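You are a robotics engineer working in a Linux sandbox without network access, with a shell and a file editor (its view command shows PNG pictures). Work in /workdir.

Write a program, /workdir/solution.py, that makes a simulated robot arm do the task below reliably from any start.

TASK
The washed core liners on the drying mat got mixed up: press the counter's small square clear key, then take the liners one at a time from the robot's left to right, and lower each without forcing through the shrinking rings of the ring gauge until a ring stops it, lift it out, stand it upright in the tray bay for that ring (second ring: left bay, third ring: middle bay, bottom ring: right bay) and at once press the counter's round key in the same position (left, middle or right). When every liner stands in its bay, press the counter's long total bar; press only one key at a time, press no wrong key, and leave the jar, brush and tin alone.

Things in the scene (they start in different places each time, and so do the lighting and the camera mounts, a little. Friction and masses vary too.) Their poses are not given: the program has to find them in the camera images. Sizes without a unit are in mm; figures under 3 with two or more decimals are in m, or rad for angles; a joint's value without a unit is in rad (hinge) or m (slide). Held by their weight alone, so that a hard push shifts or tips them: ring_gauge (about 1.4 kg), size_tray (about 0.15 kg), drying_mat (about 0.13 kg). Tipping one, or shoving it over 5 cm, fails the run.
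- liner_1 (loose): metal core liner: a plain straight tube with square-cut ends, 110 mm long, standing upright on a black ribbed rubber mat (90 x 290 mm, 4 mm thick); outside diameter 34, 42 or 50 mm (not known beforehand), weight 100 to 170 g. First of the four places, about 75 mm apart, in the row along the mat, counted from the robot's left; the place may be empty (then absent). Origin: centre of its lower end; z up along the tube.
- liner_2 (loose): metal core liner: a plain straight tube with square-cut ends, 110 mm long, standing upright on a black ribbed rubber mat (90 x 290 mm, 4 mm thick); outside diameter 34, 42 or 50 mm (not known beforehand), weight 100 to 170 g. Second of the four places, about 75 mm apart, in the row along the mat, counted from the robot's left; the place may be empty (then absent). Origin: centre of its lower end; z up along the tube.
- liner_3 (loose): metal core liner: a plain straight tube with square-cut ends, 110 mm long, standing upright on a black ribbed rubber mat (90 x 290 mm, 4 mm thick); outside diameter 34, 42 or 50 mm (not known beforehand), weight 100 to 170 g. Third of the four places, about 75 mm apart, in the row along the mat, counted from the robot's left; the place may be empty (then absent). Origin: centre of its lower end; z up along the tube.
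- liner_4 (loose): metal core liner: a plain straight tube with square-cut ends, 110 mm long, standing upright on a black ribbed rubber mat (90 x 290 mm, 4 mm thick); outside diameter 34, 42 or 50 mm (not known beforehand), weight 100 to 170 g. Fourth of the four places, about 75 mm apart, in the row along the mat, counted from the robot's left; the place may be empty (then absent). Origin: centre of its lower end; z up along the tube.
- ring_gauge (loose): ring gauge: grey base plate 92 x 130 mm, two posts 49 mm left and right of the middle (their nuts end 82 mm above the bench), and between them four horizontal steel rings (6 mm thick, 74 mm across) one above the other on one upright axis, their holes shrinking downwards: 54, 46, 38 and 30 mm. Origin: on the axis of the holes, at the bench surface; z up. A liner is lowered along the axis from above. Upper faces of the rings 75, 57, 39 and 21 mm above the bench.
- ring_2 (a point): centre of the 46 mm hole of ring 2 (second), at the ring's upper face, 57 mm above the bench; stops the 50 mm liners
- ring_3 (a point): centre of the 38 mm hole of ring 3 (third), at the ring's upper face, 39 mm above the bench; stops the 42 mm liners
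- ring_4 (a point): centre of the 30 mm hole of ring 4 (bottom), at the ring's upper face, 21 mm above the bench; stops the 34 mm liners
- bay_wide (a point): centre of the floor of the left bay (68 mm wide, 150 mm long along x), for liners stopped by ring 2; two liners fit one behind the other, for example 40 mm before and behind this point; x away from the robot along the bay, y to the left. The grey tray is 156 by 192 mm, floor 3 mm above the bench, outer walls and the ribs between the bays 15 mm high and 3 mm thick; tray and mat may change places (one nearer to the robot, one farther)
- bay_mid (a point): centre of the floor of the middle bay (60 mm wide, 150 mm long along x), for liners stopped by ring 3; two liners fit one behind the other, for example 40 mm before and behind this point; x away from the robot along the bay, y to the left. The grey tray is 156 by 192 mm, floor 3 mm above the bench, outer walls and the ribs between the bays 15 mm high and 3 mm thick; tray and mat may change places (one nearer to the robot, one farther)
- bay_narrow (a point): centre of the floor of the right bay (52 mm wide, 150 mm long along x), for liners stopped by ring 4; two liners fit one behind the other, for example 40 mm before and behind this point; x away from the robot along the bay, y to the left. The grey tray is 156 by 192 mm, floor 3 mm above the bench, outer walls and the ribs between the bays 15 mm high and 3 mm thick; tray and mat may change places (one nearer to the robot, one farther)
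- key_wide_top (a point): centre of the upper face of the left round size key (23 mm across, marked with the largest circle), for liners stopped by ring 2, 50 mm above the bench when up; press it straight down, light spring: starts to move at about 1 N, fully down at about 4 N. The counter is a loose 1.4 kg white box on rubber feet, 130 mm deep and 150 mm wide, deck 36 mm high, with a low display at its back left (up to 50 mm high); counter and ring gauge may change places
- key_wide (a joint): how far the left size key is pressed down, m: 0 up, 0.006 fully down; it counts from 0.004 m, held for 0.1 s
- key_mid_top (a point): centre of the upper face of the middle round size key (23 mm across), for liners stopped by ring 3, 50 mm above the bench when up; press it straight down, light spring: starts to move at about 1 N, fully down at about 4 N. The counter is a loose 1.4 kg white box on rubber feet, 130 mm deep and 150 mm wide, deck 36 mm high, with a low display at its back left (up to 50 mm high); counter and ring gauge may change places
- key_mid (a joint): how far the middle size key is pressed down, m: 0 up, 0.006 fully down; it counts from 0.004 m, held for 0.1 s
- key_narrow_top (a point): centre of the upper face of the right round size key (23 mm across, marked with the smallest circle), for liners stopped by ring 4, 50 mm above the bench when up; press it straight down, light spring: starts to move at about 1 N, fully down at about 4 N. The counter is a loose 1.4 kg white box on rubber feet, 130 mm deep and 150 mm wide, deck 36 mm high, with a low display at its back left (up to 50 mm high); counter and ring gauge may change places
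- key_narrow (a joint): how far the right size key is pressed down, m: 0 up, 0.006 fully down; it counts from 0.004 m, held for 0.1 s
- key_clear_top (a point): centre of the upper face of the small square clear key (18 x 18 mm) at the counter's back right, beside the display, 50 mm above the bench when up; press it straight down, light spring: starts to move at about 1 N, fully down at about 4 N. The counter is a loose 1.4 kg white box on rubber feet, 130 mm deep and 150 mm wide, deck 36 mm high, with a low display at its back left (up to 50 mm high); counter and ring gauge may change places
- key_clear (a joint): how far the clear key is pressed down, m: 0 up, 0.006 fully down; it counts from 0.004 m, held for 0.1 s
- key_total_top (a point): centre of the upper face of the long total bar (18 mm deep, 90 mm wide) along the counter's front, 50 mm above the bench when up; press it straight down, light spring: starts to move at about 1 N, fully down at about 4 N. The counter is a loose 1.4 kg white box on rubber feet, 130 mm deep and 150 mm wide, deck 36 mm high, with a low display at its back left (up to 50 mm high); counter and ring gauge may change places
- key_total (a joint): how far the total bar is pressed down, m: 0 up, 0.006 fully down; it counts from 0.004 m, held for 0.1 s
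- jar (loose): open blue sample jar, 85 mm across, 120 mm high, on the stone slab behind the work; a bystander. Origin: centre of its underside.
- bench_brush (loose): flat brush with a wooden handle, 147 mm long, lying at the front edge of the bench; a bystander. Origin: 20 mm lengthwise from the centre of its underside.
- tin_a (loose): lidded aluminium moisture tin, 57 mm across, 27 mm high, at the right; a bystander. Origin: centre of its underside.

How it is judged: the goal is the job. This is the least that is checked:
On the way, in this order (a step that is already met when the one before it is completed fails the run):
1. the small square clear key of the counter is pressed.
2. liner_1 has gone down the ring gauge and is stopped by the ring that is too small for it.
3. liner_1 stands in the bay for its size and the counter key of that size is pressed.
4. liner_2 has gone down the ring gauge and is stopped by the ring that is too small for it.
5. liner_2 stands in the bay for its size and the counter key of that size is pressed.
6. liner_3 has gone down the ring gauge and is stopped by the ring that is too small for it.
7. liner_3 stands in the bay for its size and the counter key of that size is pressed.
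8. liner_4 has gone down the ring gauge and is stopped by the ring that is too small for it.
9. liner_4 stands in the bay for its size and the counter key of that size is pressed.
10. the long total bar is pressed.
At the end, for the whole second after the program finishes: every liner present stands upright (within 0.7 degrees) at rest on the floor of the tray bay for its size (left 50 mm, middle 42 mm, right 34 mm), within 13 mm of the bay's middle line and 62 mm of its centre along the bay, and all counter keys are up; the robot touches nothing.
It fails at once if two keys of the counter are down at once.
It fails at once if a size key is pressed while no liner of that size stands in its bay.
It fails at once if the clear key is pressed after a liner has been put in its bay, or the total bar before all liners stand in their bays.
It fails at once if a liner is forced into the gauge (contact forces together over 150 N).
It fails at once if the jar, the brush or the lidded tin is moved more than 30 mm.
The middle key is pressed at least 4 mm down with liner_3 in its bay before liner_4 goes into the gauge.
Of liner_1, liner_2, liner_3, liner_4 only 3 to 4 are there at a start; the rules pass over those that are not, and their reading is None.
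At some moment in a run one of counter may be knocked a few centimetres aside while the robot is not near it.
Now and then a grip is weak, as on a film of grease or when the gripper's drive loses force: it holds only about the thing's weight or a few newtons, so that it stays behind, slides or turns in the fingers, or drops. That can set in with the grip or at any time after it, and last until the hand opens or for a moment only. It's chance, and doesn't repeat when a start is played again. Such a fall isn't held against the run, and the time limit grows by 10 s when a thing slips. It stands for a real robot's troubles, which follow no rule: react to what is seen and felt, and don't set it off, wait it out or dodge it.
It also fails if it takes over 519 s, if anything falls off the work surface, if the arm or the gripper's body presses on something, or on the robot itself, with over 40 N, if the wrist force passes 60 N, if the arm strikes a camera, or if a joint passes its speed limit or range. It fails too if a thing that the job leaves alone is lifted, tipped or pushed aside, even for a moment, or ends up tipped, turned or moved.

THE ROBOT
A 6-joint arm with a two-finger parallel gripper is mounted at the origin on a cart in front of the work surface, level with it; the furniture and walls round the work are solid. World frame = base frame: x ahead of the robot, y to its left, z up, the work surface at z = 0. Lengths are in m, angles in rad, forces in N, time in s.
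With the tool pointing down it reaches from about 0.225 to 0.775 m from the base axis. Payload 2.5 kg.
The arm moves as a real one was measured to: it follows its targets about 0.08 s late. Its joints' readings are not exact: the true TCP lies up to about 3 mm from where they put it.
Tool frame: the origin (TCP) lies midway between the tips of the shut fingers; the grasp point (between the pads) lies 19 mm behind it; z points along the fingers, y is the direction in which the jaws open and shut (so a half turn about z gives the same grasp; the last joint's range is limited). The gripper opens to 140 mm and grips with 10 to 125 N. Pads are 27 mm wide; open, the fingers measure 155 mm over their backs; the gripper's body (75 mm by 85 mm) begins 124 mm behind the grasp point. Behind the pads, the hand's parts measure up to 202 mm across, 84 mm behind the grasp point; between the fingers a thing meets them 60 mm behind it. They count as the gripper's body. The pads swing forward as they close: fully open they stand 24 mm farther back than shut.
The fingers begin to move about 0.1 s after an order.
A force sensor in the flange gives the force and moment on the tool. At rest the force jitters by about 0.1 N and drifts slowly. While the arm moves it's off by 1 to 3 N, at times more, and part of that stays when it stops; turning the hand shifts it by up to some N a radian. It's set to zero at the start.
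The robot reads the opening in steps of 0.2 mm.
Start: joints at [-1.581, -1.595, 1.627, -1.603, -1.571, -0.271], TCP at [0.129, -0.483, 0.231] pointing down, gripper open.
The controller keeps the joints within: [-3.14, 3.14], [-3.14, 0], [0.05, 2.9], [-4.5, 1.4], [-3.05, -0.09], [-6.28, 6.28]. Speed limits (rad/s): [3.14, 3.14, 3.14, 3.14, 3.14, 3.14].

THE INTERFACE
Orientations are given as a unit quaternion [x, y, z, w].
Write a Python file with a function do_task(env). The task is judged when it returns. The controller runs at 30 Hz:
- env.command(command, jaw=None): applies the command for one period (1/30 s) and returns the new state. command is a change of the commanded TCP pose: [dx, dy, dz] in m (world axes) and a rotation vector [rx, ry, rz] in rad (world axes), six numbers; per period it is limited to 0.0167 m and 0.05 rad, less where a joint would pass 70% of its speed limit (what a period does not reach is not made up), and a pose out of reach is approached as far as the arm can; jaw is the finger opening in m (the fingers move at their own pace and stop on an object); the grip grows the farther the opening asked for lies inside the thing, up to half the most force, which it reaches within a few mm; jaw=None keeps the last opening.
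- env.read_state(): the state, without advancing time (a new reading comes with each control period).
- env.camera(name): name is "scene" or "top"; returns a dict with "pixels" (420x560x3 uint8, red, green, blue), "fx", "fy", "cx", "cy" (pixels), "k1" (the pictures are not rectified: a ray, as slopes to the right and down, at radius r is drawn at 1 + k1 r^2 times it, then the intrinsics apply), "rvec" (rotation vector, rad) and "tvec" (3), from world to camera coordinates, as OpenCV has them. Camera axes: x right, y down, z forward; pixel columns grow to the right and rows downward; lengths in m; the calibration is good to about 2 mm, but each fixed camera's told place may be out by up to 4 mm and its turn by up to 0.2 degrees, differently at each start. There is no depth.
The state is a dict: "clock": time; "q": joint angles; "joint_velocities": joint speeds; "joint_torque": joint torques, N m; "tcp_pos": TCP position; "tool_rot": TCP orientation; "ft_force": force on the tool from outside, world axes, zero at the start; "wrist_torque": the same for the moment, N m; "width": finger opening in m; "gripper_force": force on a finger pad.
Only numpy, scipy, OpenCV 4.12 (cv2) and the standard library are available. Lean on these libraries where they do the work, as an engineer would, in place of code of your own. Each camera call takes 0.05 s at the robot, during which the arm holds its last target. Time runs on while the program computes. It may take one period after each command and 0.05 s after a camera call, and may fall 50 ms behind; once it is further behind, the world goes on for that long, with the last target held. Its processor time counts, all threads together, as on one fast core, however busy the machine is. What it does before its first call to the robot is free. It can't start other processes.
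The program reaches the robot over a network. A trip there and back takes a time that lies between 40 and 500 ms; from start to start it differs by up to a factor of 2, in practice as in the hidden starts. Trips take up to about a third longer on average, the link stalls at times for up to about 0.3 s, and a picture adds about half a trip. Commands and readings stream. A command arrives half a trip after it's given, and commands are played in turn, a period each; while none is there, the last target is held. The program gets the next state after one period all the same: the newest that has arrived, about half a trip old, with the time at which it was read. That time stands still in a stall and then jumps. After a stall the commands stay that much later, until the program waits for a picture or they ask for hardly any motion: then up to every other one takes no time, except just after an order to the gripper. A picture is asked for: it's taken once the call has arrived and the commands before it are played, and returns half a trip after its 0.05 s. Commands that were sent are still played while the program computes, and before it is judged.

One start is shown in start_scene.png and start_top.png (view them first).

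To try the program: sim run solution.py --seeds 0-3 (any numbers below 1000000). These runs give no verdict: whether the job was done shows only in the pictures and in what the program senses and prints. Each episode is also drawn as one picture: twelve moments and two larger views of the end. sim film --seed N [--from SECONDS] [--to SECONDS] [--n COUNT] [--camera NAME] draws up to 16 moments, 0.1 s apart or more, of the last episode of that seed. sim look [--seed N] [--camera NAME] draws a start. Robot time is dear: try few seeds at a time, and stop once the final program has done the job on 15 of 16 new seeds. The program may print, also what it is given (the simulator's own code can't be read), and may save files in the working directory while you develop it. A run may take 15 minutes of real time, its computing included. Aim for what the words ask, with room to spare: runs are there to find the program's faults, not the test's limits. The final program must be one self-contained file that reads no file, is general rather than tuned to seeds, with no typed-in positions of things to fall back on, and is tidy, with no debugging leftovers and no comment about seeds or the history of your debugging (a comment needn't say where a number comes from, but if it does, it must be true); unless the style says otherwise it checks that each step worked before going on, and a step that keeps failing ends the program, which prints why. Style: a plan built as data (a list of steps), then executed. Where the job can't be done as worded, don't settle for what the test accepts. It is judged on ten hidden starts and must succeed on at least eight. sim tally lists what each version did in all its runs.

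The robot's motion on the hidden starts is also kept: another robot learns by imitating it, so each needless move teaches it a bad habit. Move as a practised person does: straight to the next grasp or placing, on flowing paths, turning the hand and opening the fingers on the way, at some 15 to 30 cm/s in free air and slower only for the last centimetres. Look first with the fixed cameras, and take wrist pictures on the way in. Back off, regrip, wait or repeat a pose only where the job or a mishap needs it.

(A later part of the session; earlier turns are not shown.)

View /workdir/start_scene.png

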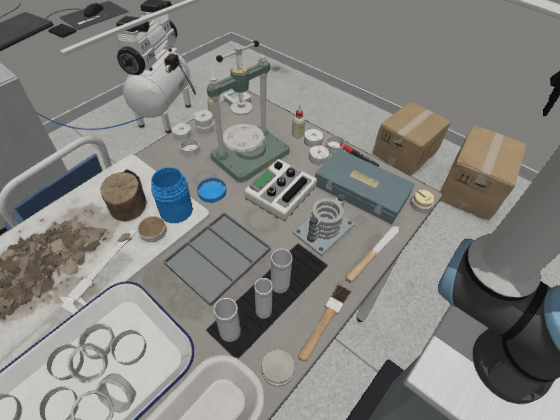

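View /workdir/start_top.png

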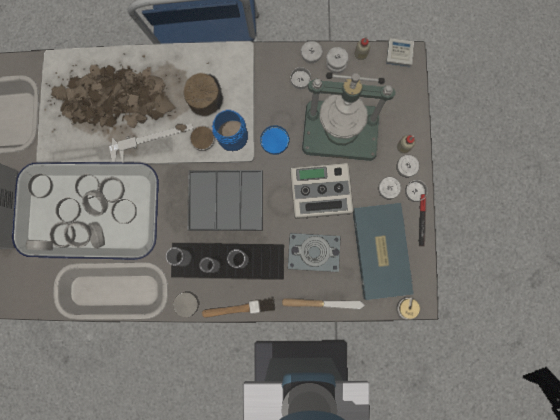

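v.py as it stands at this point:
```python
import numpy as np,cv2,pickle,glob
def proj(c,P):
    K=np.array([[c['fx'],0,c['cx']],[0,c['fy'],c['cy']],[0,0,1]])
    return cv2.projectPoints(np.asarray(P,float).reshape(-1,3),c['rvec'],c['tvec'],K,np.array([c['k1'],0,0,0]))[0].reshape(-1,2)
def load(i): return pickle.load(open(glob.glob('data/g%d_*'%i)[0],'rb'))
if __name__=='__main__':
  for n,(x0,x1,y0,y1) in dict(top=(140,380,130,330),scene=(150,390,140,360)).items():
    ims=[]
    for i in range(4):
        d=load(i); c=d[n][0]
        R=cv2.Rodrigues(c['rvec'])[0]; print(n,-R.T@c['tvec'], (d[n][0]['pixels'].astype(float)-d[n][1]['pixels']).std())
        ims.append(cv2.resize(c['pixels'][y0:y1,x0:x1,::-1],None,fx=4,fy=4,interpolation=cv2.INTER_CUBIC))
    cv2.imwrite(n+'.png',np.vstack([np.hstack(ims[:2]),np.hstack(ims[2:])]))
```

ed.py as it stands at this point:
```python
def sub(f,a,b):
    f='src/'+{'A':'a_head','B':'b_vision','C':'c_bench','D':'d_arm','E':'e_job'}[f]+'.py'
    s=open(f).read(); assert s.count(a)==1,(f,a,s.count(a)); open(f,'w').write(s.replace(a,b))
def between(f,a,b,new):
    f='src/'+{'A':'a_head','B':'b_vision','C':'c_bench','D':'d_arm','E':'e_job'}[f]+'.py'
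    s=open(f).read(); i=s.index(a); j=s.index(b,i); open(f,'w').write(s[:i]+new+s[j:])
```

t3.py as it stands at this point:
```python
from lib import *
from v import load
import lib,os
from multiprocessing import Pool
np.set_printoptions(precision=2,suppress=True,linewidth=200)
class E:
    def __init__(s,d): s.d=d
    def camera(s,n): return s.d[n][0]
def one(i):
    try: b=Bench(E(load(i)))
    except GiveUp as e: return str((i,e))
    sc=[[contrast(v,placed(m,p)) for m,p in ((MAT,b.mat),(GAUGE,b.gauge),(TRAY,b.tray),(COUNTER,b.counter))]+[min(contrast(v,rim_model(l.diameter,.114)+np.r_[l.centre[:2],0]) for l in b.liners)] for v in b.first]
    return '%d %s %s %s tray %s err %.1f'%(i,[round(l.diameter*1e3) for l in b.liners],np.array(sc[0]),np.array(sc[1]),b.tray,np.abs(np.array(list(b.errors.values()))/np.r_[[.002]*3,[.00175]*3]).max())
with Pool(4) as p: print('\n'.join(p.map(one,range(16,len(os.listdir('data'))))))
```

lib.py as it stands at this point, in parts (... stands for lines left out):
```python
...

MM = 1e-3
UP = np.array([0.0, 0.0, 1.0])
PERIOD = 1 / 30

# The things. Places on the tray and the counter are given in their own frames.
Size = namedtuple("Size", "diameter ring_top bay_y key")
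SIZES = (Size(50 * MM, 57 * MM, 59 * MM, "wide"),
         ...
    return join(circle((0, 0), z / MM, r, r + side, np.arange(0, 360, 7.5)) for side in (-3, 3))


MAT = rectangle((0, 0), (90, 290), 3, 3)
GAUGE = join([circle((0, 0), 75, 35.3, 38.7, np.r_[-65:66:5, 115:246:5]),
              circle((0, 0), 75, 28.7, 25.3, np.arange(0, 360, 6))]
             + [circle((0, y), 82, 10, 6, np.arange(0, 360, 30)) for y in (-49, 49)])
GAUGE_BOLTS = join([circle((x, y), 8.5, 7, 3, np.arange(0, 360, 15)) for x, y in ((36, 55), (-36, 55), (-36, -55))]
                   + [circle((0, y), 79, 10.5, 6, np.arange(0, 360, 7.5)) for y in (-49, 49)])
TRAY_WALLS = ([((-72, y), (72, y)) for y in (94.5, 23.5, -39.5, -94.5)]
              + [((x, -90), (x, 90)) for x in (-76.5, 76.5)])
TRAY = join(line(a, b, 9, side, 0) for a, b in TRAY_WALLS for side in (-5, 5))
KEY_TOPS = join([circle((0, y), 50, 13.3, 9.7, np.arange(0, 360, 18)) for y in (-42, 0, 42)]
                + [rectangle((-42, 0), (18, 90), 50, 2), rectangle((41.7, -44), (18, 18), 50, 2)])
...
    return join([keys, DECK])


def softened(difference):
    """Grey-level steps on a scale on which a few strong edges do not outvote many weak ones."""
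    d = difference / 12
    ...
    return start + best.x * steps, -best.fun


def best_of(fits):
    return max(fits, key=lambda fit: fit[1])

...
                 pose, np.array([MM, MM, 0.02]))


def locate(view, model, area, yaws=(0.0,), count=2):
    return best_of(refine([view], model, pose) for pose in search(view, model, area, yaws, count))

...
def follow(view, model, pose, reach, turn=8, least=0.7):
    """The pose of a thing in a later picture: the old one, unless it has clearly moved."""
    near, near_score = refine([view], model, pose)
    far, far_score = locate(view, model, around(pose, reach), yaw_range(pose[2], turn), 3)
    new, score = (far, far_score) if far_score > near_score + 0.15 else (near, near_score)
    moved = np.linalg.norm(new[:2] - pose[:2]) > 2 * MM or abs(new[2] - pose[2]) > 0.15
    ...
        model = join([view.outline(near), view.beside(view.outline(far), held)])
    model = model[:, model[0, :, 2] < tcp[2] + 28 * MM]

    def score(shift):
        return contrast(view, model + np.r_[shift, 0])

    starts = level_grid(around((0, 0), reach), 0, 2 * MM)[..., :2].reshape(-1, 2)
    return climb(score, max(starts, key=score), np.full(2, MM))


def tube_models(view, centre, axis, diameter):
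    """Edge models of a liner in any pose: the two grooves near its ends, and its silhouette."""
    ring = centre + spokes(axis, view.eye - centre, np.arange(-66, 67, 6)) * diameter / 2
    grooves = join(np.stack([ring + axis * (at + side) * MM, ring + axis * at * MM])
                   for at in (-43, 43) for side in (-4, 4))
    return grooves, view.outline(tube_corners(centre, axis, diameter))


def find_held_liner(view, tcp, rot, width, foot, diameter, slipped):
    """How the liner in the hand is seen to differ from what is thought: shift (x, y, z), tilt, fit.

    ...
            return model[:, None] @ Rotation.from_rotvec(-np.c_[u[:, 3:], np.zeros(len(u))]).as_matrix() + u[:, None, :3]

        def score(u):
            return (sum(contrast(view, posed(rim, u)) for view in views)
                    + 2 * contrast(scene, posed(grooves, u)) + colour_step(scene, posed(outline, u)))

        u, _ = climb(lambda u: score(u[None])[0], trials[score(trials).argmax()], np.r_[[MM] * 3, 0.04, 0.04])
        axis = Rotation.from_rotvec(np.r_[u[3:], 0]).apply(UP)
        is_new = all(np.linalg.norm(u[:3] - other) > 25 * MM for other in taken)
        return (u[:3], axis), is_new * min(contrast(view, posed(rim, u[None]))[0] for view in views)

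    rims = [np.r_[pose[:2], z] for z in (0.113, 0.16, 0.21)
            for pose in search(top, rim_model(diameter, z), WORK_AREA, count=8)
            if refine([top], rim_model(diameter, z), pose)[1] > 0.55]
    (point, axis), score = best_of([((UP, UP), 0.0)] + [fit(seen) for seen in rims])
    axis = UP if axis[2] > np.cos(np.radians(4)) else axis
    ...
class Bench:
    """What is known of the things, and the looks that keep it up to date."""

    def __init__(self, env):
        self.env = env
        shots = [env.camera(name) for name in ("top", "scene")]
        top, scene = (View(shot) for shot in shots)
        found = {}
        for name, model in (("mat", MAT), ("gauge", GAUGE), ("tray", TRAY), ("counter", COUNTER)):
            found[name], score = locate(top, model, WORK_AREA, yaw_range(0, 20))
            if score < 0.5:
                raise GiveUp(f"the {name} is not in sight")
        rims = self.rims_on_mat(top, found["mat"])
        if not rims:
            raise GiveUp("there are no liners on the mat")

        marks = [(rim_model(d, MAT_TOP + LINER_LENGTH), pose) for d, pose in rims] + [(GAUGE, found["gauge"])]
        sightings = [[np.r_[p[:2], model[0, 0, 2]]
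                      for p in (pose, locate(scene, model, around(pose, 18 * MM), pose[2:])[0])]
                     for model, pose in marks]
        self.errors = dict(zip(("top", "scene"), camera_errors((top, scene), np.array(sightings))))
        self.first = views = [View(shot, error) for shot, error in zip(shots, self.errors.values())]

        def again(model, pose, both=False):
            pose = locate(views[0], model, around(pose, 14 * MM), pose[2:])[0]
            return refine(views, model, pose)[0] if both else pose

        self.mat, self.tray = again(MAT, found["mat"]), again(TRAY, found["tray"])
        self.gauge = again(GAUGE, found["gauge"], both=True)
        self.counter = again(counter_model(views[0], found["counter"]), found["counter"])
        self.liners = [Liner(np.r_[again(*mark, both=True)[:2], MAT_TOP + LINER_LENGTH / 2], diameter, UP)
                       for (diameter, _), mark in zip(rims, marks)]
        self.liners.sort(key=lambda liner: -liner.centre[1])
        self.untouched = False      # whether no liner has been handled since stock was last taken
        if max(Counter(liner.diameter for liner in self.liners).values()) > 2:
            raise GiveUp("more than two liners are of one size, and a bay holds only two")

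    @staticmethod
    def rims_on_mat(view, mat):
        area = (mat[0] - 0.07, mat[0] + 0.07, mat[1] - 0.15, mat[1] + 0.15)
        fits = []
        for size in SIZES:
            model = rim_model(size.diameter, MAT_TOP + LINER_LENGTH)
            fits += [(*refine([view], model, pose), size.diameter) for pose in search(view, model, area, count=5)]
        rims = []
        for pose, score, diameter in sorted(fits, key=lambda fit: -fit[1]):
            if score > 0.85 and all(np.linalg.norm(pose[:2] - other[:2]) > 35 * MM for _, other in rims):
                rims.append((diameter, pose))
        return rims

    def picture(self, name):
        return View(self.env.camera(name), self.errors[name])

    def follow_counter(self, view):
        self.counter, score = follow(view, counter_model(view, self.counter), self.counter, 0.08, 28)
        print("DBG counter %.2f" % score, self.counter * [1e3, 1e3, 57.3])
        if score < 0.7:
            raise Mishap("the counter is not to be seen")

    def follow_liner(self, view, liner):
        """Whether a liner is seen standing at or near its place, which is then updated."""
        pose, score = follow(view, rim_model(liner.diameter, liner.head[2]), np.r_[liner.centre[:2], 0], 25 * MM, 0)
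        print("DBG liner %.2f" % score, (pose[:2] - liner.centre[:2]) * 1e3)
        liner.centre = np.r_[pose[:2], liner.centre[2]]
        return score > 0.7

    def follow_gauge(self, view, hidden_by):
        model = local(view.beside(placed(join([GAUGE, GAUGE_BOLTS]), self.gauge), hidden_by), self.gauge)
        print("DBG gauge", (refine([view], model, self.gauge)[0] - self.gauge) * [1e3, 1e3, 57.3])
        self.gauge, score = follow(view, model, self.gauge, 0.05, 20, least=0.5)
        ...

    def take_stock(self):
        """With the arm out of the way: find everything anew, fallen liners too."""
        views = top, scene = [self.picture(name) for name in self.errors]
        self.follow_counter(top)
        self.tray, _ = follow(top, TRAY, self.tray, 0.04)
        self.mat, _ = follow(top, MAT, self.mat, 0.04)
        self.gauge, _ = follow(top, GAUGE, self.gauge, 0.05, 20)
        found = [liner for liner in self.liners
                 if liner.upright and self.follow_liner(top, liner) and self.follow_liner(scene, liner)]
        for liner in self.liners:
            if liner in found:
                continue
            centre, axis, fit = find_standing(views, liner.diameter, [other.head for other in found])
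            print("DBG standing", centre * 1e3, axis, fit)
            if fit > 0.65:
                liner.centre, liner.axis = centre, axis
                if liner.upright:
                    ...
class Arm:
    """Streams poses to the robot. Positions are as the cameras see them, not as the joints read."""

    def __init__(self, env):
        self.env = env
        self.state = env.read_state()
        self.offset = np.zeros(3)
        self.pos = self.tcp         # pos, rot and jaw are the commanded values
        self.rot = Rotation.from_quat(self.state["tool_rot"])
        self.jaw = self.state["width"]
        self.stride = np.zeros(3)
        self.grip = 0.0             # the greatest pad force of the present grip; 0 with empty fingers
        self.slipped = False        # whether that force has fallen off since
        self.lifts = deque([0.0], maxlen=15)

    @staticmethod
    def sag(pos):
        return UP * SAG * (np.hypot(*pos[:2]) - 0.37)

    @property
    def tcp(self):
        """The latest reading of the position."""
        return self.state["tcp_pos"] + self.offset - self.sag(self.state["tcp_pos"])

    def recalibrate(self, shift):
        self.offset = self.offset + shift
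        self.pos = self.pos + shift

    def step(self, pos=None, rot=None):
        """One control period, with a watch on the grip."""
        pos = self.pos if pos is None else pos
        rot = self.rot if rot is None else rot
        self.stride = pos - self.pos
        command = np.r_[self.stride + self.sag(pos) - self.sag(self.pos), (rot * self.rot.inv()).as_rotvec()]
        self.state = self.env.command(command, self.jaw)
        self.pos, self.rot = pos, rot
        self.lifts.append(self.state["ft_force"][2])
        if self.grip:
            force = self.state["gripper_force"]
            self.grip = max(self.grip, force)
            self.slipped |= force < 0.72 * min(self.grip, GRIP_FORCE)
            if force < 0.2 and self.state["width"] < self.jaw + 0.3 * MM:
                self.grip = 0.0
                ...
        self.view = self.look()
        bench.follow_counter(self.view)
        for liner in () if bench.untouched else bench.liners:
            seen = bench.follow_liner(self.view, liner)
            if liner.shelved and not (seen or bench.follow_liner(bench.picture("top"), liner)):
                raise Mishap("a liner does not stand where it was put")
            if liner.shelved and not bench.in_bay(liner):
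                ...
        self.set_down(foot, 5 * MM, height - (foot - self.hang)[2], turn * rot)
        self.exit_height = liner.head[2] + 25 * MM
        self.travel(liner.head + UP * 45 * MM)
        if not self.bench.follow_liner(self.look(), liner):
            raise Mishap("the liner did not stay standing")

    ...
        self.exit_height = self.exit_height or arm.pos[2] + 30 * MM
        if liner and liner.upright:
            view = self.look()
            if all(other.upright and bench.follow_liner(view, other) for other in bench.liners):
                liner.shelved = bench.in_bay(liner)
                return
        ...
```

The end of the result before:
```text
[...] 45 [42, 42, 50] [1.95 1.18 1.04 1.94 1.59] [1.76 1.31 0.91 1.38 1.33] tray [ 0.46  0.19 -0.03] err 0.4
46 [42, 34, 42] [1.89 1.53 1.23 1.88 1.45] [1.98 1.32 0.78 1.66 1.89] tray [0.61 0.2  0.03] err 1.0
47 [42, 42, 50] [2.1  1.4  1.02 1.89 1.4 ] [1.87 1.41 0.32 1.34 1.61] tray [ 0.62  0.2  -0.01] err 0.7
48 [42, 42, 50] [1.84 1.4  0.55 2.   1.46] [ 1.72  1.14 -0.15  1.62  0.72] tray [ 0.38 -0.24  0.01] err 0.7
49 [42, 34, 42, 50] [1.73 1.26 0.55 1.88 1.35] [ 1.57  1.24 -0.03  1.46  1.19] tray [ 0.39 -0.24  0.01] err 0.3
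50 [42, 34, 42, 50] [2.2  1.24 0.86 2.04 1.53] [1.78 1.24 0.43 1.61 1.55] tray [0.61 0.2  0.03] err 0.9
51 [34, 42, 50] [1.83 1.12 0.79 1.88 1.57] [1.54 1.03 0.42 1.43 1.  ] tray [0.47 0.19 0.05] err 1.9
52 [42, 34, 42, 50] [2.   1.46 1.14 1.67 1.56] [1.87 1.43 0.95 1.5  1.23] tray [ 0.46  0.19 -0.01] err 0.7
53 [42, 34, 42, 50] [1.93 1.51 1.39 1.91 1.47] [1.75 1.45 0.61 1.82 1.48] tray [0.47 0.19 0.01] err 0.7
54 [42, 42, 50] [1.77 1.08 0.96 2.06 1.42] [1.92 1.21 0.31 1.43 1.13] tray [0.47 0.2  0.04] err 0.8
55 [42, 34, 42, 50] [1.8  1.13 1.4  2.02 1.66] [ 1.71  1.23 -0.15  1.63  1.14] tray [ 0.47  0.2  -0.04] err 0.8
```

```bash
cd /workdir; python3 - <<'E'
from v import *
ims=[]
for i in (16,48,49,27):
    d=load(i)
    for n,(x0,y0) in (('top',(130,120)),('scene',(150,150))):
        ims.append(cv2.resize(d[n][0]['pixels'][y0:y0+200,x0:x0+235,::-1],None,fx=2,fy=2,interpolation=cv2.INTER_CUBIC))
cv2.imwrite('top.png',np.vstack([np.hstack(ims[:4]),np.hstack(ims[4:])]))
E
```

View /workdir/top.png

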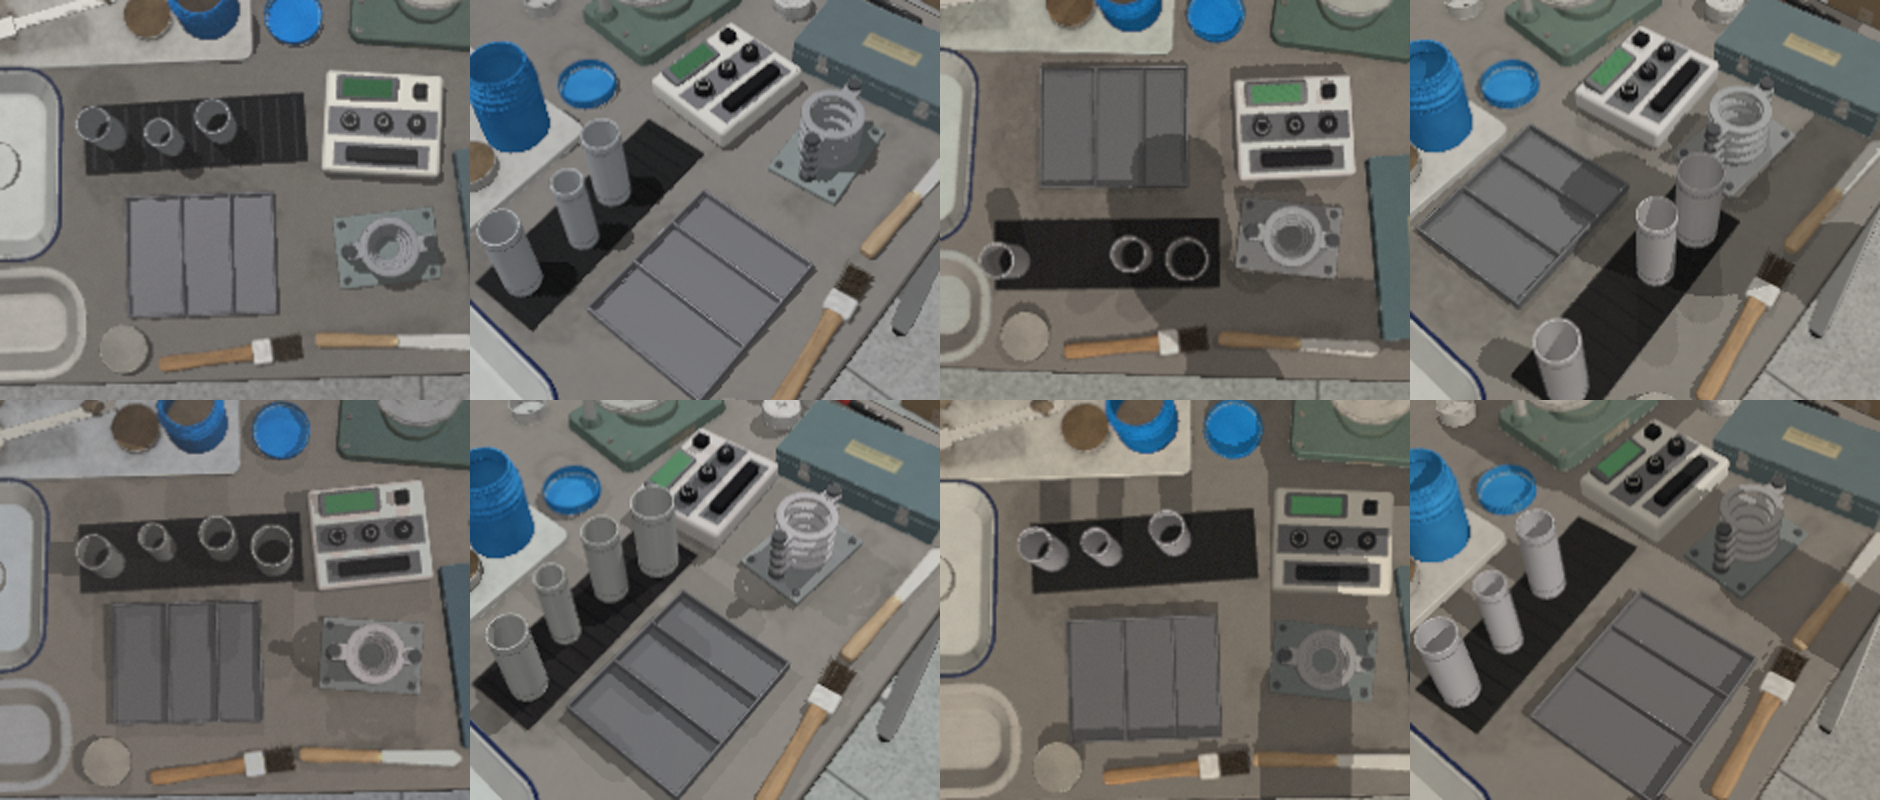

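```bash
cd /workdir; python3 - <<'E'
from ed import *
between('B','TRAY = join','KEY_TOPS','')
sub('B','''def softened(''','''def tray_model(view, pose):
    """The tray as one camera sees it: the faces of the walls that are turned towards it."""
    parts = []
    for a, b in TRAY_WALLS:
        left = np.cross(UP, np.r_[np.subtract(b, a), 0])
        face = 1.5 * np.sign(left @ (local(view.eye, pose) / MM - np.r_[a, 0]))
        parts += [line(a, b, 9, face + side, face) for side in (-7, 7)]
    return join(parts)


def softened(''')
sub('B','''GAUGE = join([circle((0, 0), 75, 35.3, 38.7, np.r_[-65:66:5, 115:246:5]),
              circle((0, 0), 75, 28.7, 25.3, np.arange(0, 360, 6))]
             + [circle((0, y), 82, 10, 6, np.arange(0, 360, 30)) for y in (-49, 49)])
GAUGE_BOLTS = join([circle((x, y), 8.5, 7, 3, np.arange(0, 360, 15)) for x, y in ((36, 55), (-36, 55), (-36, -55))]
                   + [circle((0, y), 79, 10.5, 6, np.arange(0, 360, 7.5)) for y in (-49, 49)])
''','''GAUGE = join([circle((0, 0), 75, 35.3, 38.7, np.r_[-65:66:4, 115:246:4]),
              circle((0, 0), 75, 28.7, 25.3, np.arange(0, 360, 5))]
             + [circle((0, y), 79.5, 10.5, 6, np.arange(0, 360, 10)) for y in (-49, 49)]
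             + [circle(bolt, 8, 7, 3, np.arange(0, 360, 15)) for bolt in ((36, 55), (-36, 55), (-36, -55))])
''')
sub('B','MAT = rectangle((0, 0), (90, 290), 3, 3)','MAT = join(rectangle((0, 0), (90, 290), 3, out) for out in (3, 7))')
sub('B','def locate(view, model, area, yaws=(0.0,), count=2):','def locate(view, model, area, yaws, count=4):')
sub('B','yaw_range(pose[2], turn), 3)','yaw_range(pose[2], turn))')
sub('B','''def find_held_liner(''','''def standing_score(view, centre, diameter, nearer=()):
    """A function that tells how well a standing liner fits at each of some shifts from centre.

    The rim shines only in direct light; grooves and silhouette show in shadow too.
    """
    models = [rim_model(diameter, LINER_LENGTH / 2) + centre, *tube_models(view, centre, UP, diameter)]
    for corners in nearer:
        models = [min(view.beside(m, corners), m, key=lambda part: (part.shape[1] < 10, part.shape[1])) for m in models]
    from_above = unit(view.eye - centre)[2] > 0.93      # then the grooves do not show

    def score(shifts):
        shifts = np.atleast_2d(shifts)
        rim, grooves, outline = (m[:, None] + np.c_[shifts, np.zeros(len(shifts))][:, None] for m in models)
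        return 1.5 * (contrast(view, rim) + colour_step(view, outline)) + 2 * contrast(view, grooves) * (not from_above)

    return score


def best_shift(scores, reach):
    """The shift in x and y with the highest mean of some scores, and that mean."""
    def mean(shifts):
        return np.mean([score(shifts) for score in scores], axis=0)

    trials = level_grid(around((0, 0), reach), 0, 2 * MM)[..., :2].reshape(-1, 2)
    return climb(lambda shift: mean(shift)[0], trials[mean(trials).argmax()], np.full(2, MM))


def find_tray(views, area, yaws):
    """The tray's walls are faint, and darker or lighter than its floor as the light falls."""
    def fit(pose):
        models = [tray_model(view, pose) for view in views]
        return climb(lambda p: np.mean([contrast(view, placed(model, p)) + 0.5 * colour_step(view, placed(model, p))
                                        for view, model in zip(views, models)]), pose, np.array([MM, MM, 0.02]))

    middle = np.r_[np.mean(area[:2]), np.mean(area[2:]), 0]
    return best_of(fit(pose) for view in views for pose in search(view, tray_model(view, middle), area, yaws, 4))


def find_held_liner(''')
between('B','    def score(shift):\n        return contrast(view, model + np.r_[shift, 0])','\n\ndef tube_models','''    def score(shifts):
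        return contrast(view, model[:, None] + flat(shifts))

    return best_shift([score], reach)
''')
sub('B','''        shifts = np.atleast_2d(shifts)
        rim, grooves, outline = (m[:, None] + np.c_[shifts, np.zeros(len(shifts))][:, None] for m in models)
''','''        rim, grooves, outline = (m[:, None] + flat(shifts) for m in models)
''')
sub('B','''def best_of(''','''def flat(shifts):
    """One or more shifts (x, y), shaped to be added to the points of a model."""
    return np.pad(np.atleast_2d(shifts), ((0, 0), (0, 1)))[:, None]


def best_of(''')
sub('B','''        return (u[:3], axis), is_new * min(contrast(view, posed(rim, u[None]))[0] for view in views)
''','''        return (u[:3], axis), is_new * best
''')
sub('B','u, _ = climb(lambda u: score(u[None])[0], trials[score(trials).argmax()], np.r_[[MM] * 3, 0.04, 0.04])','u, best = climb(lambda u: score(u[None])[0], trials[score(trials).argmax()], np.r_[[MM] * 3, 0.04, 0.04])')
sub('B','''            return (sum(contrast(view, posed(rim, u)) for view in views)
                    + 2 * contrast(scene, posed(grooves, u)) + colour_step(scene, posed(outline, u)))''','''            return (contrast(top, posed(rim, u)) + contrast(scene, posed(rim, u))
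                    + 2 * contrast(scene, posed(grooves, u)) + 1.5 * colour_step(scene, posed(outline, u)))''')
sub('B','pose)[1] > 0.55]','pose)[1] > 0.45]')
between('C','    def __init__(self, env):','        self.liners.sort','''    def __init__(self, env):
        self.env = env
        shots = [env.camera(name) for name in CAMERAS]
        top, scene = (View(shot) for shot in shots)
        yaws = yaw_range(0, 20)
        mat = self.certain("mat", locate(top, MAT, WORK_AREA, yaws), 1.2)
        gauge = self.certain("gauge", locate(top, GAUGE, WORK_AREA, yaws), 0.55)
        counter = self.certain("counter", locate(top, COUNTER, WORK_AREA, yaws), 1.0)
        seen = self.liners_on_mat(top, scene, mat)
        if not seen:
            raise GiveUp("no liners are seen on the mat")

        sightings = [pair for _, pair in seen]
        sightings.append([np.r_[pose[:2], GAUGE_TOP]
                          for pose in (gauge, locate(scene, GAUGE, around(gauge, 16 * MM), gauge[2:])[0])])
        self.errors = dict(zip(CAMERAS, camera_errors((top, scene), np.array(sightings))))
        self.first = top, scene = [View(shot, error) for shot, error in zip(shots, self.errors.values())]

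        def again(model, pose):
            return locate(top, model, around(pose, 12 * MM), pose[2:])[0]

        self.mat, self.counter = again(MAT, mat), again(counter_model(top, counter), counter)
        self.gauge = refine(self.first, GAUGE, again(GAUGE, gauge))[0]
        self.tray = self.certain("tray", find_tray(self.first, WORK_AREA, yaws), 0.8)
        self.liners = []
        for diameter, (head, _) in seen:
            centre = head - UP * LINER_LENGTH / 2
            shift, _ = best_shift([standing_score(view, centre, diameter) for view in self.first], 12 * MM)
            self.liners.append(Liner(centre + np.r_[shift, 0], diameter, UP))
''')
between('C','    @staticmethod\n    def rims_on_mat','    def picture','''    @staticmethod
    def certain(name, found, least):
        pose, fit = found
        print("DBG", name, "%.2f" % fit, end=" ")
        if fit < least:
            raise GiveUp(f"the {name} is not in sight")
        return pose

    @staticmethod
    def liners_on_mat(top, scene, mat):
        """For each liner its diameter, and the centre of its upper end as each camera has it."""
        area, z = (mat[0] - 0.05, mat[0] + 0.05, mat[1] - 0.14, mat[1] + 0.14), MAT_TOP + LINER_LENGTH
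        rims = []
        for size in SIZES:
            model = rim_model(size.diameter, z)
            rims += [(*refine([top], model, pose), size.diameter) for pose in search(top, model, area, count=5)]
        seen = []
        for pose, fit, diameter in sorted(rims, key=lambda rim: -rim[1]):
            head = np.r_[pose[:2], z]
            if fit > 0.45 and all(np.linalg.norm(head - pair[0]) > 45 * MM for _, pair in seen):
                shift, second = best_shift([standing_score(scene, head - UP * LINER_LENGTH / 2, diameter)], 16 * MM)
                print("DBG(%.1f %.1f)" % (fit, second), end=" ")
                if fit + second > 3.3:
                    seen.append((diameter, (head, head + np.r_[shift, 0])))
        return seen

''')
between('C','    def follow_liner','    def follow_gauge','''    def follow_liner(self, views, liner):
        """Whether a liner is seen standing at or near its place, which is then updated."""
        def nearer(view):
            return [tube_corners(other.centre, other.axis, other.diameter) for other in self.liners
                    if other.upright and np.linalg.norm(other.centre - view.eye) < np.linalg.norm(liner.centre - view.eye) - 20 * MM]

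        scores = [standing_score(view, liner.centre, liner.diameter, nearer(view)) for view in views]
        for reach in (6 * MM, 26 * MM):
            shift, fit = best_shift(scores, reach)
            print("DBG liner %.2f" % fit, shift * 1e3, len(views))
            if fit > (2.5 if len(views) == 1 else 2.1):
                if np.linalg.norm(shift) > 2 * MM:
                    liner.centre = liner.centre + np.r_[shift, 0]
                return True
        return False

''')
sub('C','placed(join([GAUGE, GAUGE_BOLTS]), self.gauge)','placed(GAUGE, self.gauge)')
sub('C','''        self.tray, _ = follow(top, TRAY, self.tray, 0.04)
''','''        tray, fit = find_tray(views, around(self.tray, 0.04), yaw_range(self.tray[2], 12))
        if fit > 0.8 and np.linalg.norm((tray - self.tray) * (1, 1, 0.1)) > 3 * MM:
            self.tray = tray
''')
sub('C','''        found = [liner for liner in self.liners
                 if liner.upright and self.follow_liner(top, liner) and self.follow_liner(scene, liner)]''','''        found = [liner for liner in self.liners if liner.upright and self.follow_liner(views, liner)]''')
sub('C','views = top, scene = [self.picture(name) for name in self.errors]','views = [self.picture(name) for name in CAMERAS]\n        top = views[0]')
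sub('C','if fit > 0.65:','if fit > 3.0:')
sub('A','PERIOD = 1 / 30\n','PERIOD = 1 / 30\nCAMERAS = ("top", "scene")\n')
sub('E','seen = bench.follow_liner(self.view, liner)','seen = bench.follow_liner([self.view], liner)')
sub('E','bench.follow_liner(bench.picture("top"), liner)','bench.follow_liner([bench.picture("top"), self.view], liner)')
sub('E','follow_liner(self.look(), liner)','follow_liner([self.look()], liner)')
sub('E','bench.follow_liner(view, other)','bench.follow_liner([view], other)')
E
cat src/[a-e]_*.py > lib.py
cat > t3.py <<'E'
from lib import *
from v import load
import lib,os,io,contextlib,time
from multiprocessing import Pool
np.set_printoptions(precision=1,suppress=True,linewidth=200)
class E:
    def __init__(s,d): s.d=d
    def camera(s,n): return s.d[n][0]
def one(i):
    f=io.StringIO(); t=time.process_time()
    with contextlib.redirect_stdout(f):
        try: b=Bench(E(load(i)))
        except GiveUp as e: return str((i,e))+f.getvalue()
    t=time.process_time()-t
    G=[refine([v],GAUGE,b.gauge)[0] for v in b.first]; TT=[refine([v],tray_model(v,b.tray),b.tray)[0] for v in b.first]
    return '%d %s %s tray %s dT %s dG %s g %s %.1fs'%(i,[round(l.diameter*1e3) for l in b.liners],f.getvalue().replace('DBG',''),b.tray[:2]*1e3,(TT[1]-TT[0])[:2]*1e3,(G[1]-G[0])[:2]*1e3,b.gauge[:2]*1e3,t)
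with Pool(4) as p: print('\n'.join(p.map(one,range(int(os.environ.get('S',0)),len(os.listdir('data'))))))
E
python3 t3.py
```

```text
0 [42, 34, 42, 50]  mat 1.92  gauge 1.48  counter 2.12 (2.0 4.6) (1.9 5.0) (1.8 5.4) (1.6 5.6)  tray 2.22  tray [466.9 195.4] dT [-0.8  0.5] dG [-1.   0.7] g [637.6 -35.8] 3.9s
1 [34, 42, 50]  mat 2.31  gauge 1.49  counter 2.00 (1.9 4.8) (1.8 5.6) (1.5 5.6)  tray 2.62  tray [608.  197.8] dT [-0.4 -0.3] dG [-0.1 -0.1] g [624.2 -46.8] 3.4s
2 [42, 34, 42, 50]  mat 1.95  gauge 1.28  counter 2.03 (1.9 4.5) (1.7 4.3) (1.7 5.2) (1.7 4.9)  tray 2.13  tray [460.6 198. ] dT [-0.1  1.5] dG [-0.7  1. ] g [480.6 -29.2] 4.0s
3 [42, 34, 42, 50]  mat 2.09  gauge 1.22  counter 1.98 (1.8 4.8) (1.7 5.5) (1.4 6.1) (1.3 5.9)  tray 2.31  tray [610.9 201. ] dT [0.3 0.1] dG [-0.5  1. ] g [482.2 -31. ] 3.7s
4 [42, 34, 42]  mat 2.27  gauge 1.62  counter 1.87 (1.8 6.1) (1.7 7.0) (1.5 6.1)  tray 2.84  tray [607.3 198.6] dT [ 0.4 -0.3] dG [0.1 0.1] g [640.9 -38. ] 3.4s
5 [42, 34, 42]  mat 2.32  gauge 1.52  counter 2.02 (1.8 4.6) (1.7 5.4) (1.7 4.5)  tray 2.73  tray [471.  201.1] dT [-0.2 -0.7] dG [ 0.1 -0.1] g [479.5 -18.9] 3.7s
6 [42, 42, 50]  mat 1.89  gauge 1.36  counter 1.63 (1.6 4.2) (1.5 4.9) (1.5 5.6)  tray 2.47  tray [457.9 203.5] dT [0.2 0.1] dG [-0.4  0.4] g [472.3 -29. ] 3.3s
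7 [42, 34, 42, 50]  mat 2.11  gauge 1.53  counter 1.94 (2.0 5.0) (1.8 5.9) (1.5 6.3) (1.5 6.2)  tray 2.62  tray [611.  206.6] dT [-0.5 -0.1] dG [-0.8  0.3] g [629.5 -47. ] 3.5s
8 [42, 42, 50]  mat 1.80  gauge 1.19  counter 2.08 (1.7 4.4) (1.7 4.8) (1.6 5.4)  tray 2.06  tray [474.2 198.4] dT [-0.3 -0.9] dG [-0.8  0.2] g [481.3 -20.6] 3.7s
9 [42, 42, 50]  mat 2.16  gauge 1.67  counter 1.83 (2.0 4.8) (1.9 5.2) (1.8 5.7)  tray 2.72  tray [463.  207.8] dT [0.  0.2] dG [-0.4  0.3] g [631.2 -49.3] 3.5s
10 [34, 42, 50]  mat 2.23  gauge 1.58  counter 1.86 (2.0 5.7) (1.8 6.1) (1.7 6.9)  tray 3.03  tray [619.4 208.3] dT [0.4 0.6] dG [0.1 0.3] g [483.4 -18.7] 3.4s
11 [42, 42, 50]  mat 1.92  gauge 1.24  counter 2.00 (1.9 4.5) (1.7 4.9) (1.6 5.7)  tray 1.29  tray [452.1 194.3] dT [ 5. -4.] dG [0.  0.2] g [468.7 -37.5] 3.4s
12 [42, 34, 42, 50]  mat 2.19  gauge 1.56  counter 2.12 (1.9 6.0) (1.8 6.0) (1.6 6.6) (1.5 7.0)  tray 2.68  tray [609.5 207.7] dT [-0.4 -0.5] dG [-0.3  0.3] g [476.6 -30. ] 3.6s
13 [42, 34, 42, 50]  mat 1.83  gauge 1.43  counter 2.08 (1.9 5.8) (1.7 6.2) (1.6 6.3) (1.4 6.9)  tray 2.31  tray [606.8 207.9] dT [-1.1  0. ] dG [-0.2 -0. ] g [639.4 -47.8] 3.5s
14 [42, 34, 42, 50]  mat 2.13  gauge 1.48  counter 2.19 (2.0 4.1) (1.7 5.5) (1.6 5.9) (1.6 5.3)  tray 1.99  tray [617.6 204.3] dT [0.  0.3] dG [-0.3  0.2] g [631.8 -33. ] 3.4s
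15 [34, 42, 50]  mat 2.05  gauge 1.36  counter 1.73 (1.6 5.0) (1.6 5.1) (1.4 4.6)  tray 2.86  tray [467.2 205.5] dT [ 0.4 -0.6] dG [-0.3  0.8] g [483.3 -38.6] 3.4s
16 [42, 34, 42]  mat 1.84  gauge 1.33  counter 2.08 (1.6 5.2) (1.6 4.5) (1.4 5.4)  tray 2.40  tray [467.7 202.5] dT [1.  0.4] dG [-0.2  0.6] g [470.6 -35.8] 3.5s
17 [34, 42, 50]  mat 1.89  gauge 1.50  counter 1.89 (1.8 4.4) (1.6 4.4) (1.6 5.0)  tray 2.68  tray [466.1 197.9] dT [0.1 0.6] dG [-0.4  0. ] g [621.3 -50.6] 3.4s
18 [42, 34, 42, 50]  mat 2.11  gauge 1.55  counter 2.12 (2.1 5.4) (1.9 6.0) (1.6 6.4) (1.5 6.5)  tray 2.61  tray [611.9 210.1] dT [-0.5 -0.5] dG [-0.3 -0. ] g [470.1 -18.7] 3.6s
19 [42, 34, 42, 50]  mat 2.21  gauge 1.60  counter 2.03 (2.0 5.5) (1.8 5.9) (1.7 7.0) (1.6 6.6)  tray 2.89  tray [620.7 193.5] dT [0.  0.1] dG [-0. -0.] g [627.6 -42.4] 3.7s
20 [42, 34, 42, 50]  mat 2.06  gauge 1.45  counter 2.19 (1.8 4.2) (1.8 4.5) (1.7 5.8) (1.7 5.2)  tray 2.35  tray [468.8 204.2] dT [ 0.6 -0.5] dG [-0.4 -0.1] g [634.  -51.8] 3.6s
21 [42, 34, 50]  mat 1.96  gauge 1.63  counter 1.83 (1.6 4.9) (1.6 6.1) (1.5 5.2)  tray 2.65  tray [468.9 197.7] dT [1.4 0.2] dG [-0.1  0.3] g [638.  -50.6] 3.5s
22 [42, 34, 42, 50]  mat 2.11  gauge 1.40  counter 1.95 (2.0 4.4) (1.9 4.2) (1.8 4.4) (1.7 5.0)  tray 2.81  tray [468.8 209.9] dT [-0.7 -0.9] dG [-0.2 -0. ] g [473.9 -31.5] 3.9s
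23 [42, 42, 50]  mat 2.08  gauge 1.45  counter 1.90 (1.9 5.0) (1.6 6.1) (1.4 6.6)  tray 1.78  tray [621.4 206.6] dT [-0.9  1.4] dG [-0.3  0.1] g [472. -25.] 3.4s
24 [42, 42, 50]  mat 1.90  gauge 1.41  counter 2.10 (1.9 4.8) (1.7 4.7) (1.6 6.4)  tray 2.41  tray [469.6 199.6] dT [-0.3  0.7] dG [-0.7  0.3] g [630.2 -44.1] 3.4s
25 [42, 42, 50]  mat 1.83  gauge 1.15  counter 1.97 (1.7 4.4) (1.7 5.2) (1.4 5.8)  tray 1.77  tray [605.9 195.5] dT [-0.2  0.9] dG [-0.4  0.2] g [626.4 -42.6] 3.7s
26 [34, 42, 50]  mat 2.22  gauge 1.65  counter 2.02 (1.9 4.6) (1.8 6.1) (1.6 6.6)  tray 2.68  tray [615.9 195.6] dT [-0.2 -0.4] dG [-0.4  0. ] g [639.2 -29.7] 3.5s
27 [42, 34, 42]  mat 1.88  gauge 1.02  counter 1.84 (1.5 5.2) (1.5 4.6) (1.3 5.9)  tray 1.71  tray [466.6 193.5] dT [ 3.1 -0.4] dG [-0.3 -0.1] g [474.3 -33.5] 3.5s
28 [42, 42, 50]  mat 1.90  gauge 1.31  counter 2.00 (1.8 3.8) (1.7 4.5) (1.5 4.7)  tray 2.11  tray [458.9 205.5] dT [-0.5  1. ] dG [-0.6  0.3] g [636.5 -53.4] 3.4s
29 [42, 34, 42]  mat 2.17  gauge 1.39  counter 1.87 (1.8 5.3) (1.8 4.9) (1.6 5.6)  tray 2.84  tray [459.7 204.9] dT [-0.  -0.4] dG [-0.3  0.3] g [465.8 -30.4] 3.6s
30 [42, 34, 42]  mat 2.01  gauge 1.16  counter 1.88 (1.7 5.1) (1.7 5.2) (1.5 5.7)  tray 2.64  tray [457.4 196.4] dT [-0.5 -1. ] dG [-0.1  0.1] g [472.  -32.4] 3.5s
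31 [42, 34, 42, 50]  mat 1.94  gauge 1.45  counter 1.90 (1.7 4.6) (1.6 6.4) (1.5 5.5) (1.4 6.3)  tray 2.73  tray [623.  205.1] dT [-1.   0.2] dG [-0.2  0.3] g [639.9 -33.3] 3.8s
32 [42, 34, 42, 50]  mat 2.02  gauge 1.32  counter 1.87 (1.9 4.9) (1.8 5.2) (1.7 6.0) (1.5 4.9)  tray 2.63  tray [472.6 204. ] dT [ 0.2 -0.9] dG [-0.4  0.3] g [468.6 -26.5] 3.7s
33 [42, 34, 42]  mat 2.10  gauge 1.44  counter 2.03 (1.6 4.6) (1.4 4.7) (1.4 5.3)  tray 1.40  tray [473.4 198. ] dT [ 1.2 -2.7] dG [-0.2  0.4] g [627.1 -34.2] 3.4s
34 [42, 34, 42, 50]  mat 1.97  gauge 1.26  counter 1.92 (1.9 5.2) (1.7 5.7) (1.5 6.0) (1.5 6.0)  tray 2.40  tray [619.9 197.8] dT [-0.   0.5] dG [-0.1  0.5] g [470.2 -22.8] 3.3s
35 [42, 34, 42]  mat 2.09  gauge 1.49  counter 2.10 (1.8 4.8) (1.8 5.1) (1.7 5.8)  tray 2.62  tray [472.1 203.2] dT [-0.3 -0.8] dG [-0.3  0.3] g [478.8 -28.6] 3.4s
36 [42, 34, 50]  mat 2.23  gauge 1.58  counter 1.87 (1.9 5.3) (1.7 6.0) (1.5 5.9)  tray 2.78  tray [610.4 204.5] dT [0.  0.2] dG [-0.4  0.2] g [480.4 -29.5] 3.6s
37 [34, 42, 50]  mat 1.87  gauge 1.08  counter 2.01 (1.8 5.5) (1.6 6.3) (1.3 6.1)  tray 1.97  tray [619.1 193. ] dT [-0.7  0.6] dG [-0.5  0.7] g [480.3 -35.3] 3.3s
38 [42, 34, 50]  mat 1.89  gauge 1.15  counter 1.92 (1.7 5.6) (1.6 6.4) (1.5 6.2)  tray 2.45  tray [618.3 194.1] dT [ 0.8 -0.1] dG [-0.6  1. ] g [475.4 -24.2] 3.1s
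39 [42, 42, 50]  mat 1.94  gauge 1.31  counter 1.95 (1.9 4.5) (1.8 5.7) (1.6 6.5)  tray 1.71  tray [604.2 193.1] dT [ 0.9 -4. ] dG [-0.7  0.3] g [481.6 -27.1] 3.4s
40 [42, 34, 42, 50]  mat 1.84  gauge 1.22  counter 1.78 (1.7 4.5) (1.7 4.1) (1.6 4.0) (1.6 5.1)  tray 2.51  tray [469.8 197.9] dT [-0.1 -0. ] dG [-0.5  0.6] g [480.8 -36.9] 3.6s
41 [42, 34, 50]  mat 2.06  gauge 1.53  counter 1.99 (2.0 5.4) (1.7 6.7) (1.6 6.8)  tray 2.76  tray [624.9 195.7] dT [-0.1 -0.3] dG [-0.1  0. ] g [635.1 -37. ] 3.2s
42 [42, 34, 42, 50]  mat 1.93  gauge 1.49  counter 1.95 (1.7 4.6) (1.7 3.8) (1.7 4.9) (1.5 4.5)  tray 2.32  tray [463.8 202.4] dT [-0.7  1. ] dG [-0.7  0.3] g [625.1 -40.6] 3.4s
43 [42, 42, 50]  mat 1.76  gauge 1.27  counter 1.94 (1.6 4.4) (1.5 4.2) (1.3 5.2)  tray 2.17  tray [468.1 200.7] dT [-0.3 -0.8] dG [-0.7  0.6] g [626.1 -50.2] 3.5s
44 [42, 34, 42, 50]  mat 2.17  gauge 1.42  counter 2.23 (2.2 5.2) (1.9 6.3) (1.8 6.9) (1.8 6.6)  tray 2.29  tray [605.5 201.7] dT [-0.1 -0.8] dG [-0.8  0.3] g [479.4 -37.7] 3.4s
45 [42, 42, 50]  mat 1.97  gauge 1.30  counter 1.95 (1.7 5.1) (1.7 5.1) (1.6 5.6)  tray 2.41  tray [464.7 194.6] dT [1.2 0. ] dG [-0.2  0.5] g [473.3 -38.9] 3.2s
46 [42, 34, 42]  mat 1.94  gauge 1.51  counter 1.88 (1.7 6.1) (1.5 6.3) (1.4 6.0)  tray 2.62  tray [612.7 206.1] dT [-0.2 -0.3] dG [-0.1  0.2] g [635.4 -42.6] 3.4s
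47 [42, 42, 50]  mat 2.15  gauge 1.44  counter 1.90 (1.9 4.2) (1.9 5.5) (1.4 5.6)  tray 2.42  tray [617.7 201.9] dT [-0.5  0.7] dG [-0.4  0.2] g [469.3 -18.3] 3.5s
48 [42, 42, 50]  mat 1.90  gauge 1.43  counter 2.01 (1.6 5.8) (1.6 4.1) (1.5 6.5)  tray 1.45  tray [623.4 199.8] dT [-2.8 -2.8] dG [-0.6  0.2] g [486.4 -30.7] 3.5s
49 [42, 34, 42, 50]  mat 1.71  gauge 1.31  counter 1.89 (1.7 4.8) (1.5 4.6) (1.4 5.6) (1.4 4.7)  tray 1.56  tray [477.4 202.6] dT [-0.2 -7.7] dG [-0.2  0.5] g [482.  -32.7] 3.6s
50 [42, 34, 42, 50]  mat 2.29  gauge 1.36  counter 2.04 (2.0 5.2) (1.8 6.4) (1.6 6.9) (1.5 6.5)  tray 2.22  tray [610.5 201.8] dT [-0.9 -0.3] dG [-0.5 -0. ] g [626.  -42.9] 3.6s
51 [34, 42, 50]  mat 1.80  gauge 1.11  counter 1.89 (1.7 4.5) (1.7 5.2) (1.6 4.5)  tray 1.70  tray [465.7 191.1] dT [ 0.1 -3.4] dG [-0.5  0.5] g [483.9 -35.1] 3.5s
52 [42, 34, 42, 50]  mat 1.99  gauge 1.50  counter 1.67 (1.7 4.9) (1.7 6.4) (1.7 4.8) (1.6 4.7)  tray 2.60  tray [459.5 195.4] dT [-0.1 -0.3] dG [-0.3  0.7] g [639.1 -39.9] 3.7s
53 [42, 34, 42, 50]  mat 1.87  gauge 1.52  counter 1.91 (1.8 5.0) (1.7 5.1) (1.6 5.9) (1.5 5.2)  tray 2.81  tray [468. 196.] dT [ 0.1 -0. ] dG [-0.7  0.9] g [625.4 -33.8] 3.6s
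54 [42, 42, 50]  mat 1.71  gauge 1.23  counter 2.07 (1.7 4.7) (1.5 4.7) (1.4 5.4)  tray 2.31  tray [464.2 202. ] dT [-0.2 -0.4] dG [-0.4  0.6] g [472.2 -31.5] 3.6s
55 [42, 34, 42, 50]  mat 1.79  gauge 1.20  counter 2.02 (2.0 5.2) (1.8 4.8) (1.7 5.5) (1.7 4.8)  tray 2.39  tray [465.  199.7] dT [-3.6  0.1] dG [-0.8  0.8] g [637.1 -53.9] 4.0s
```

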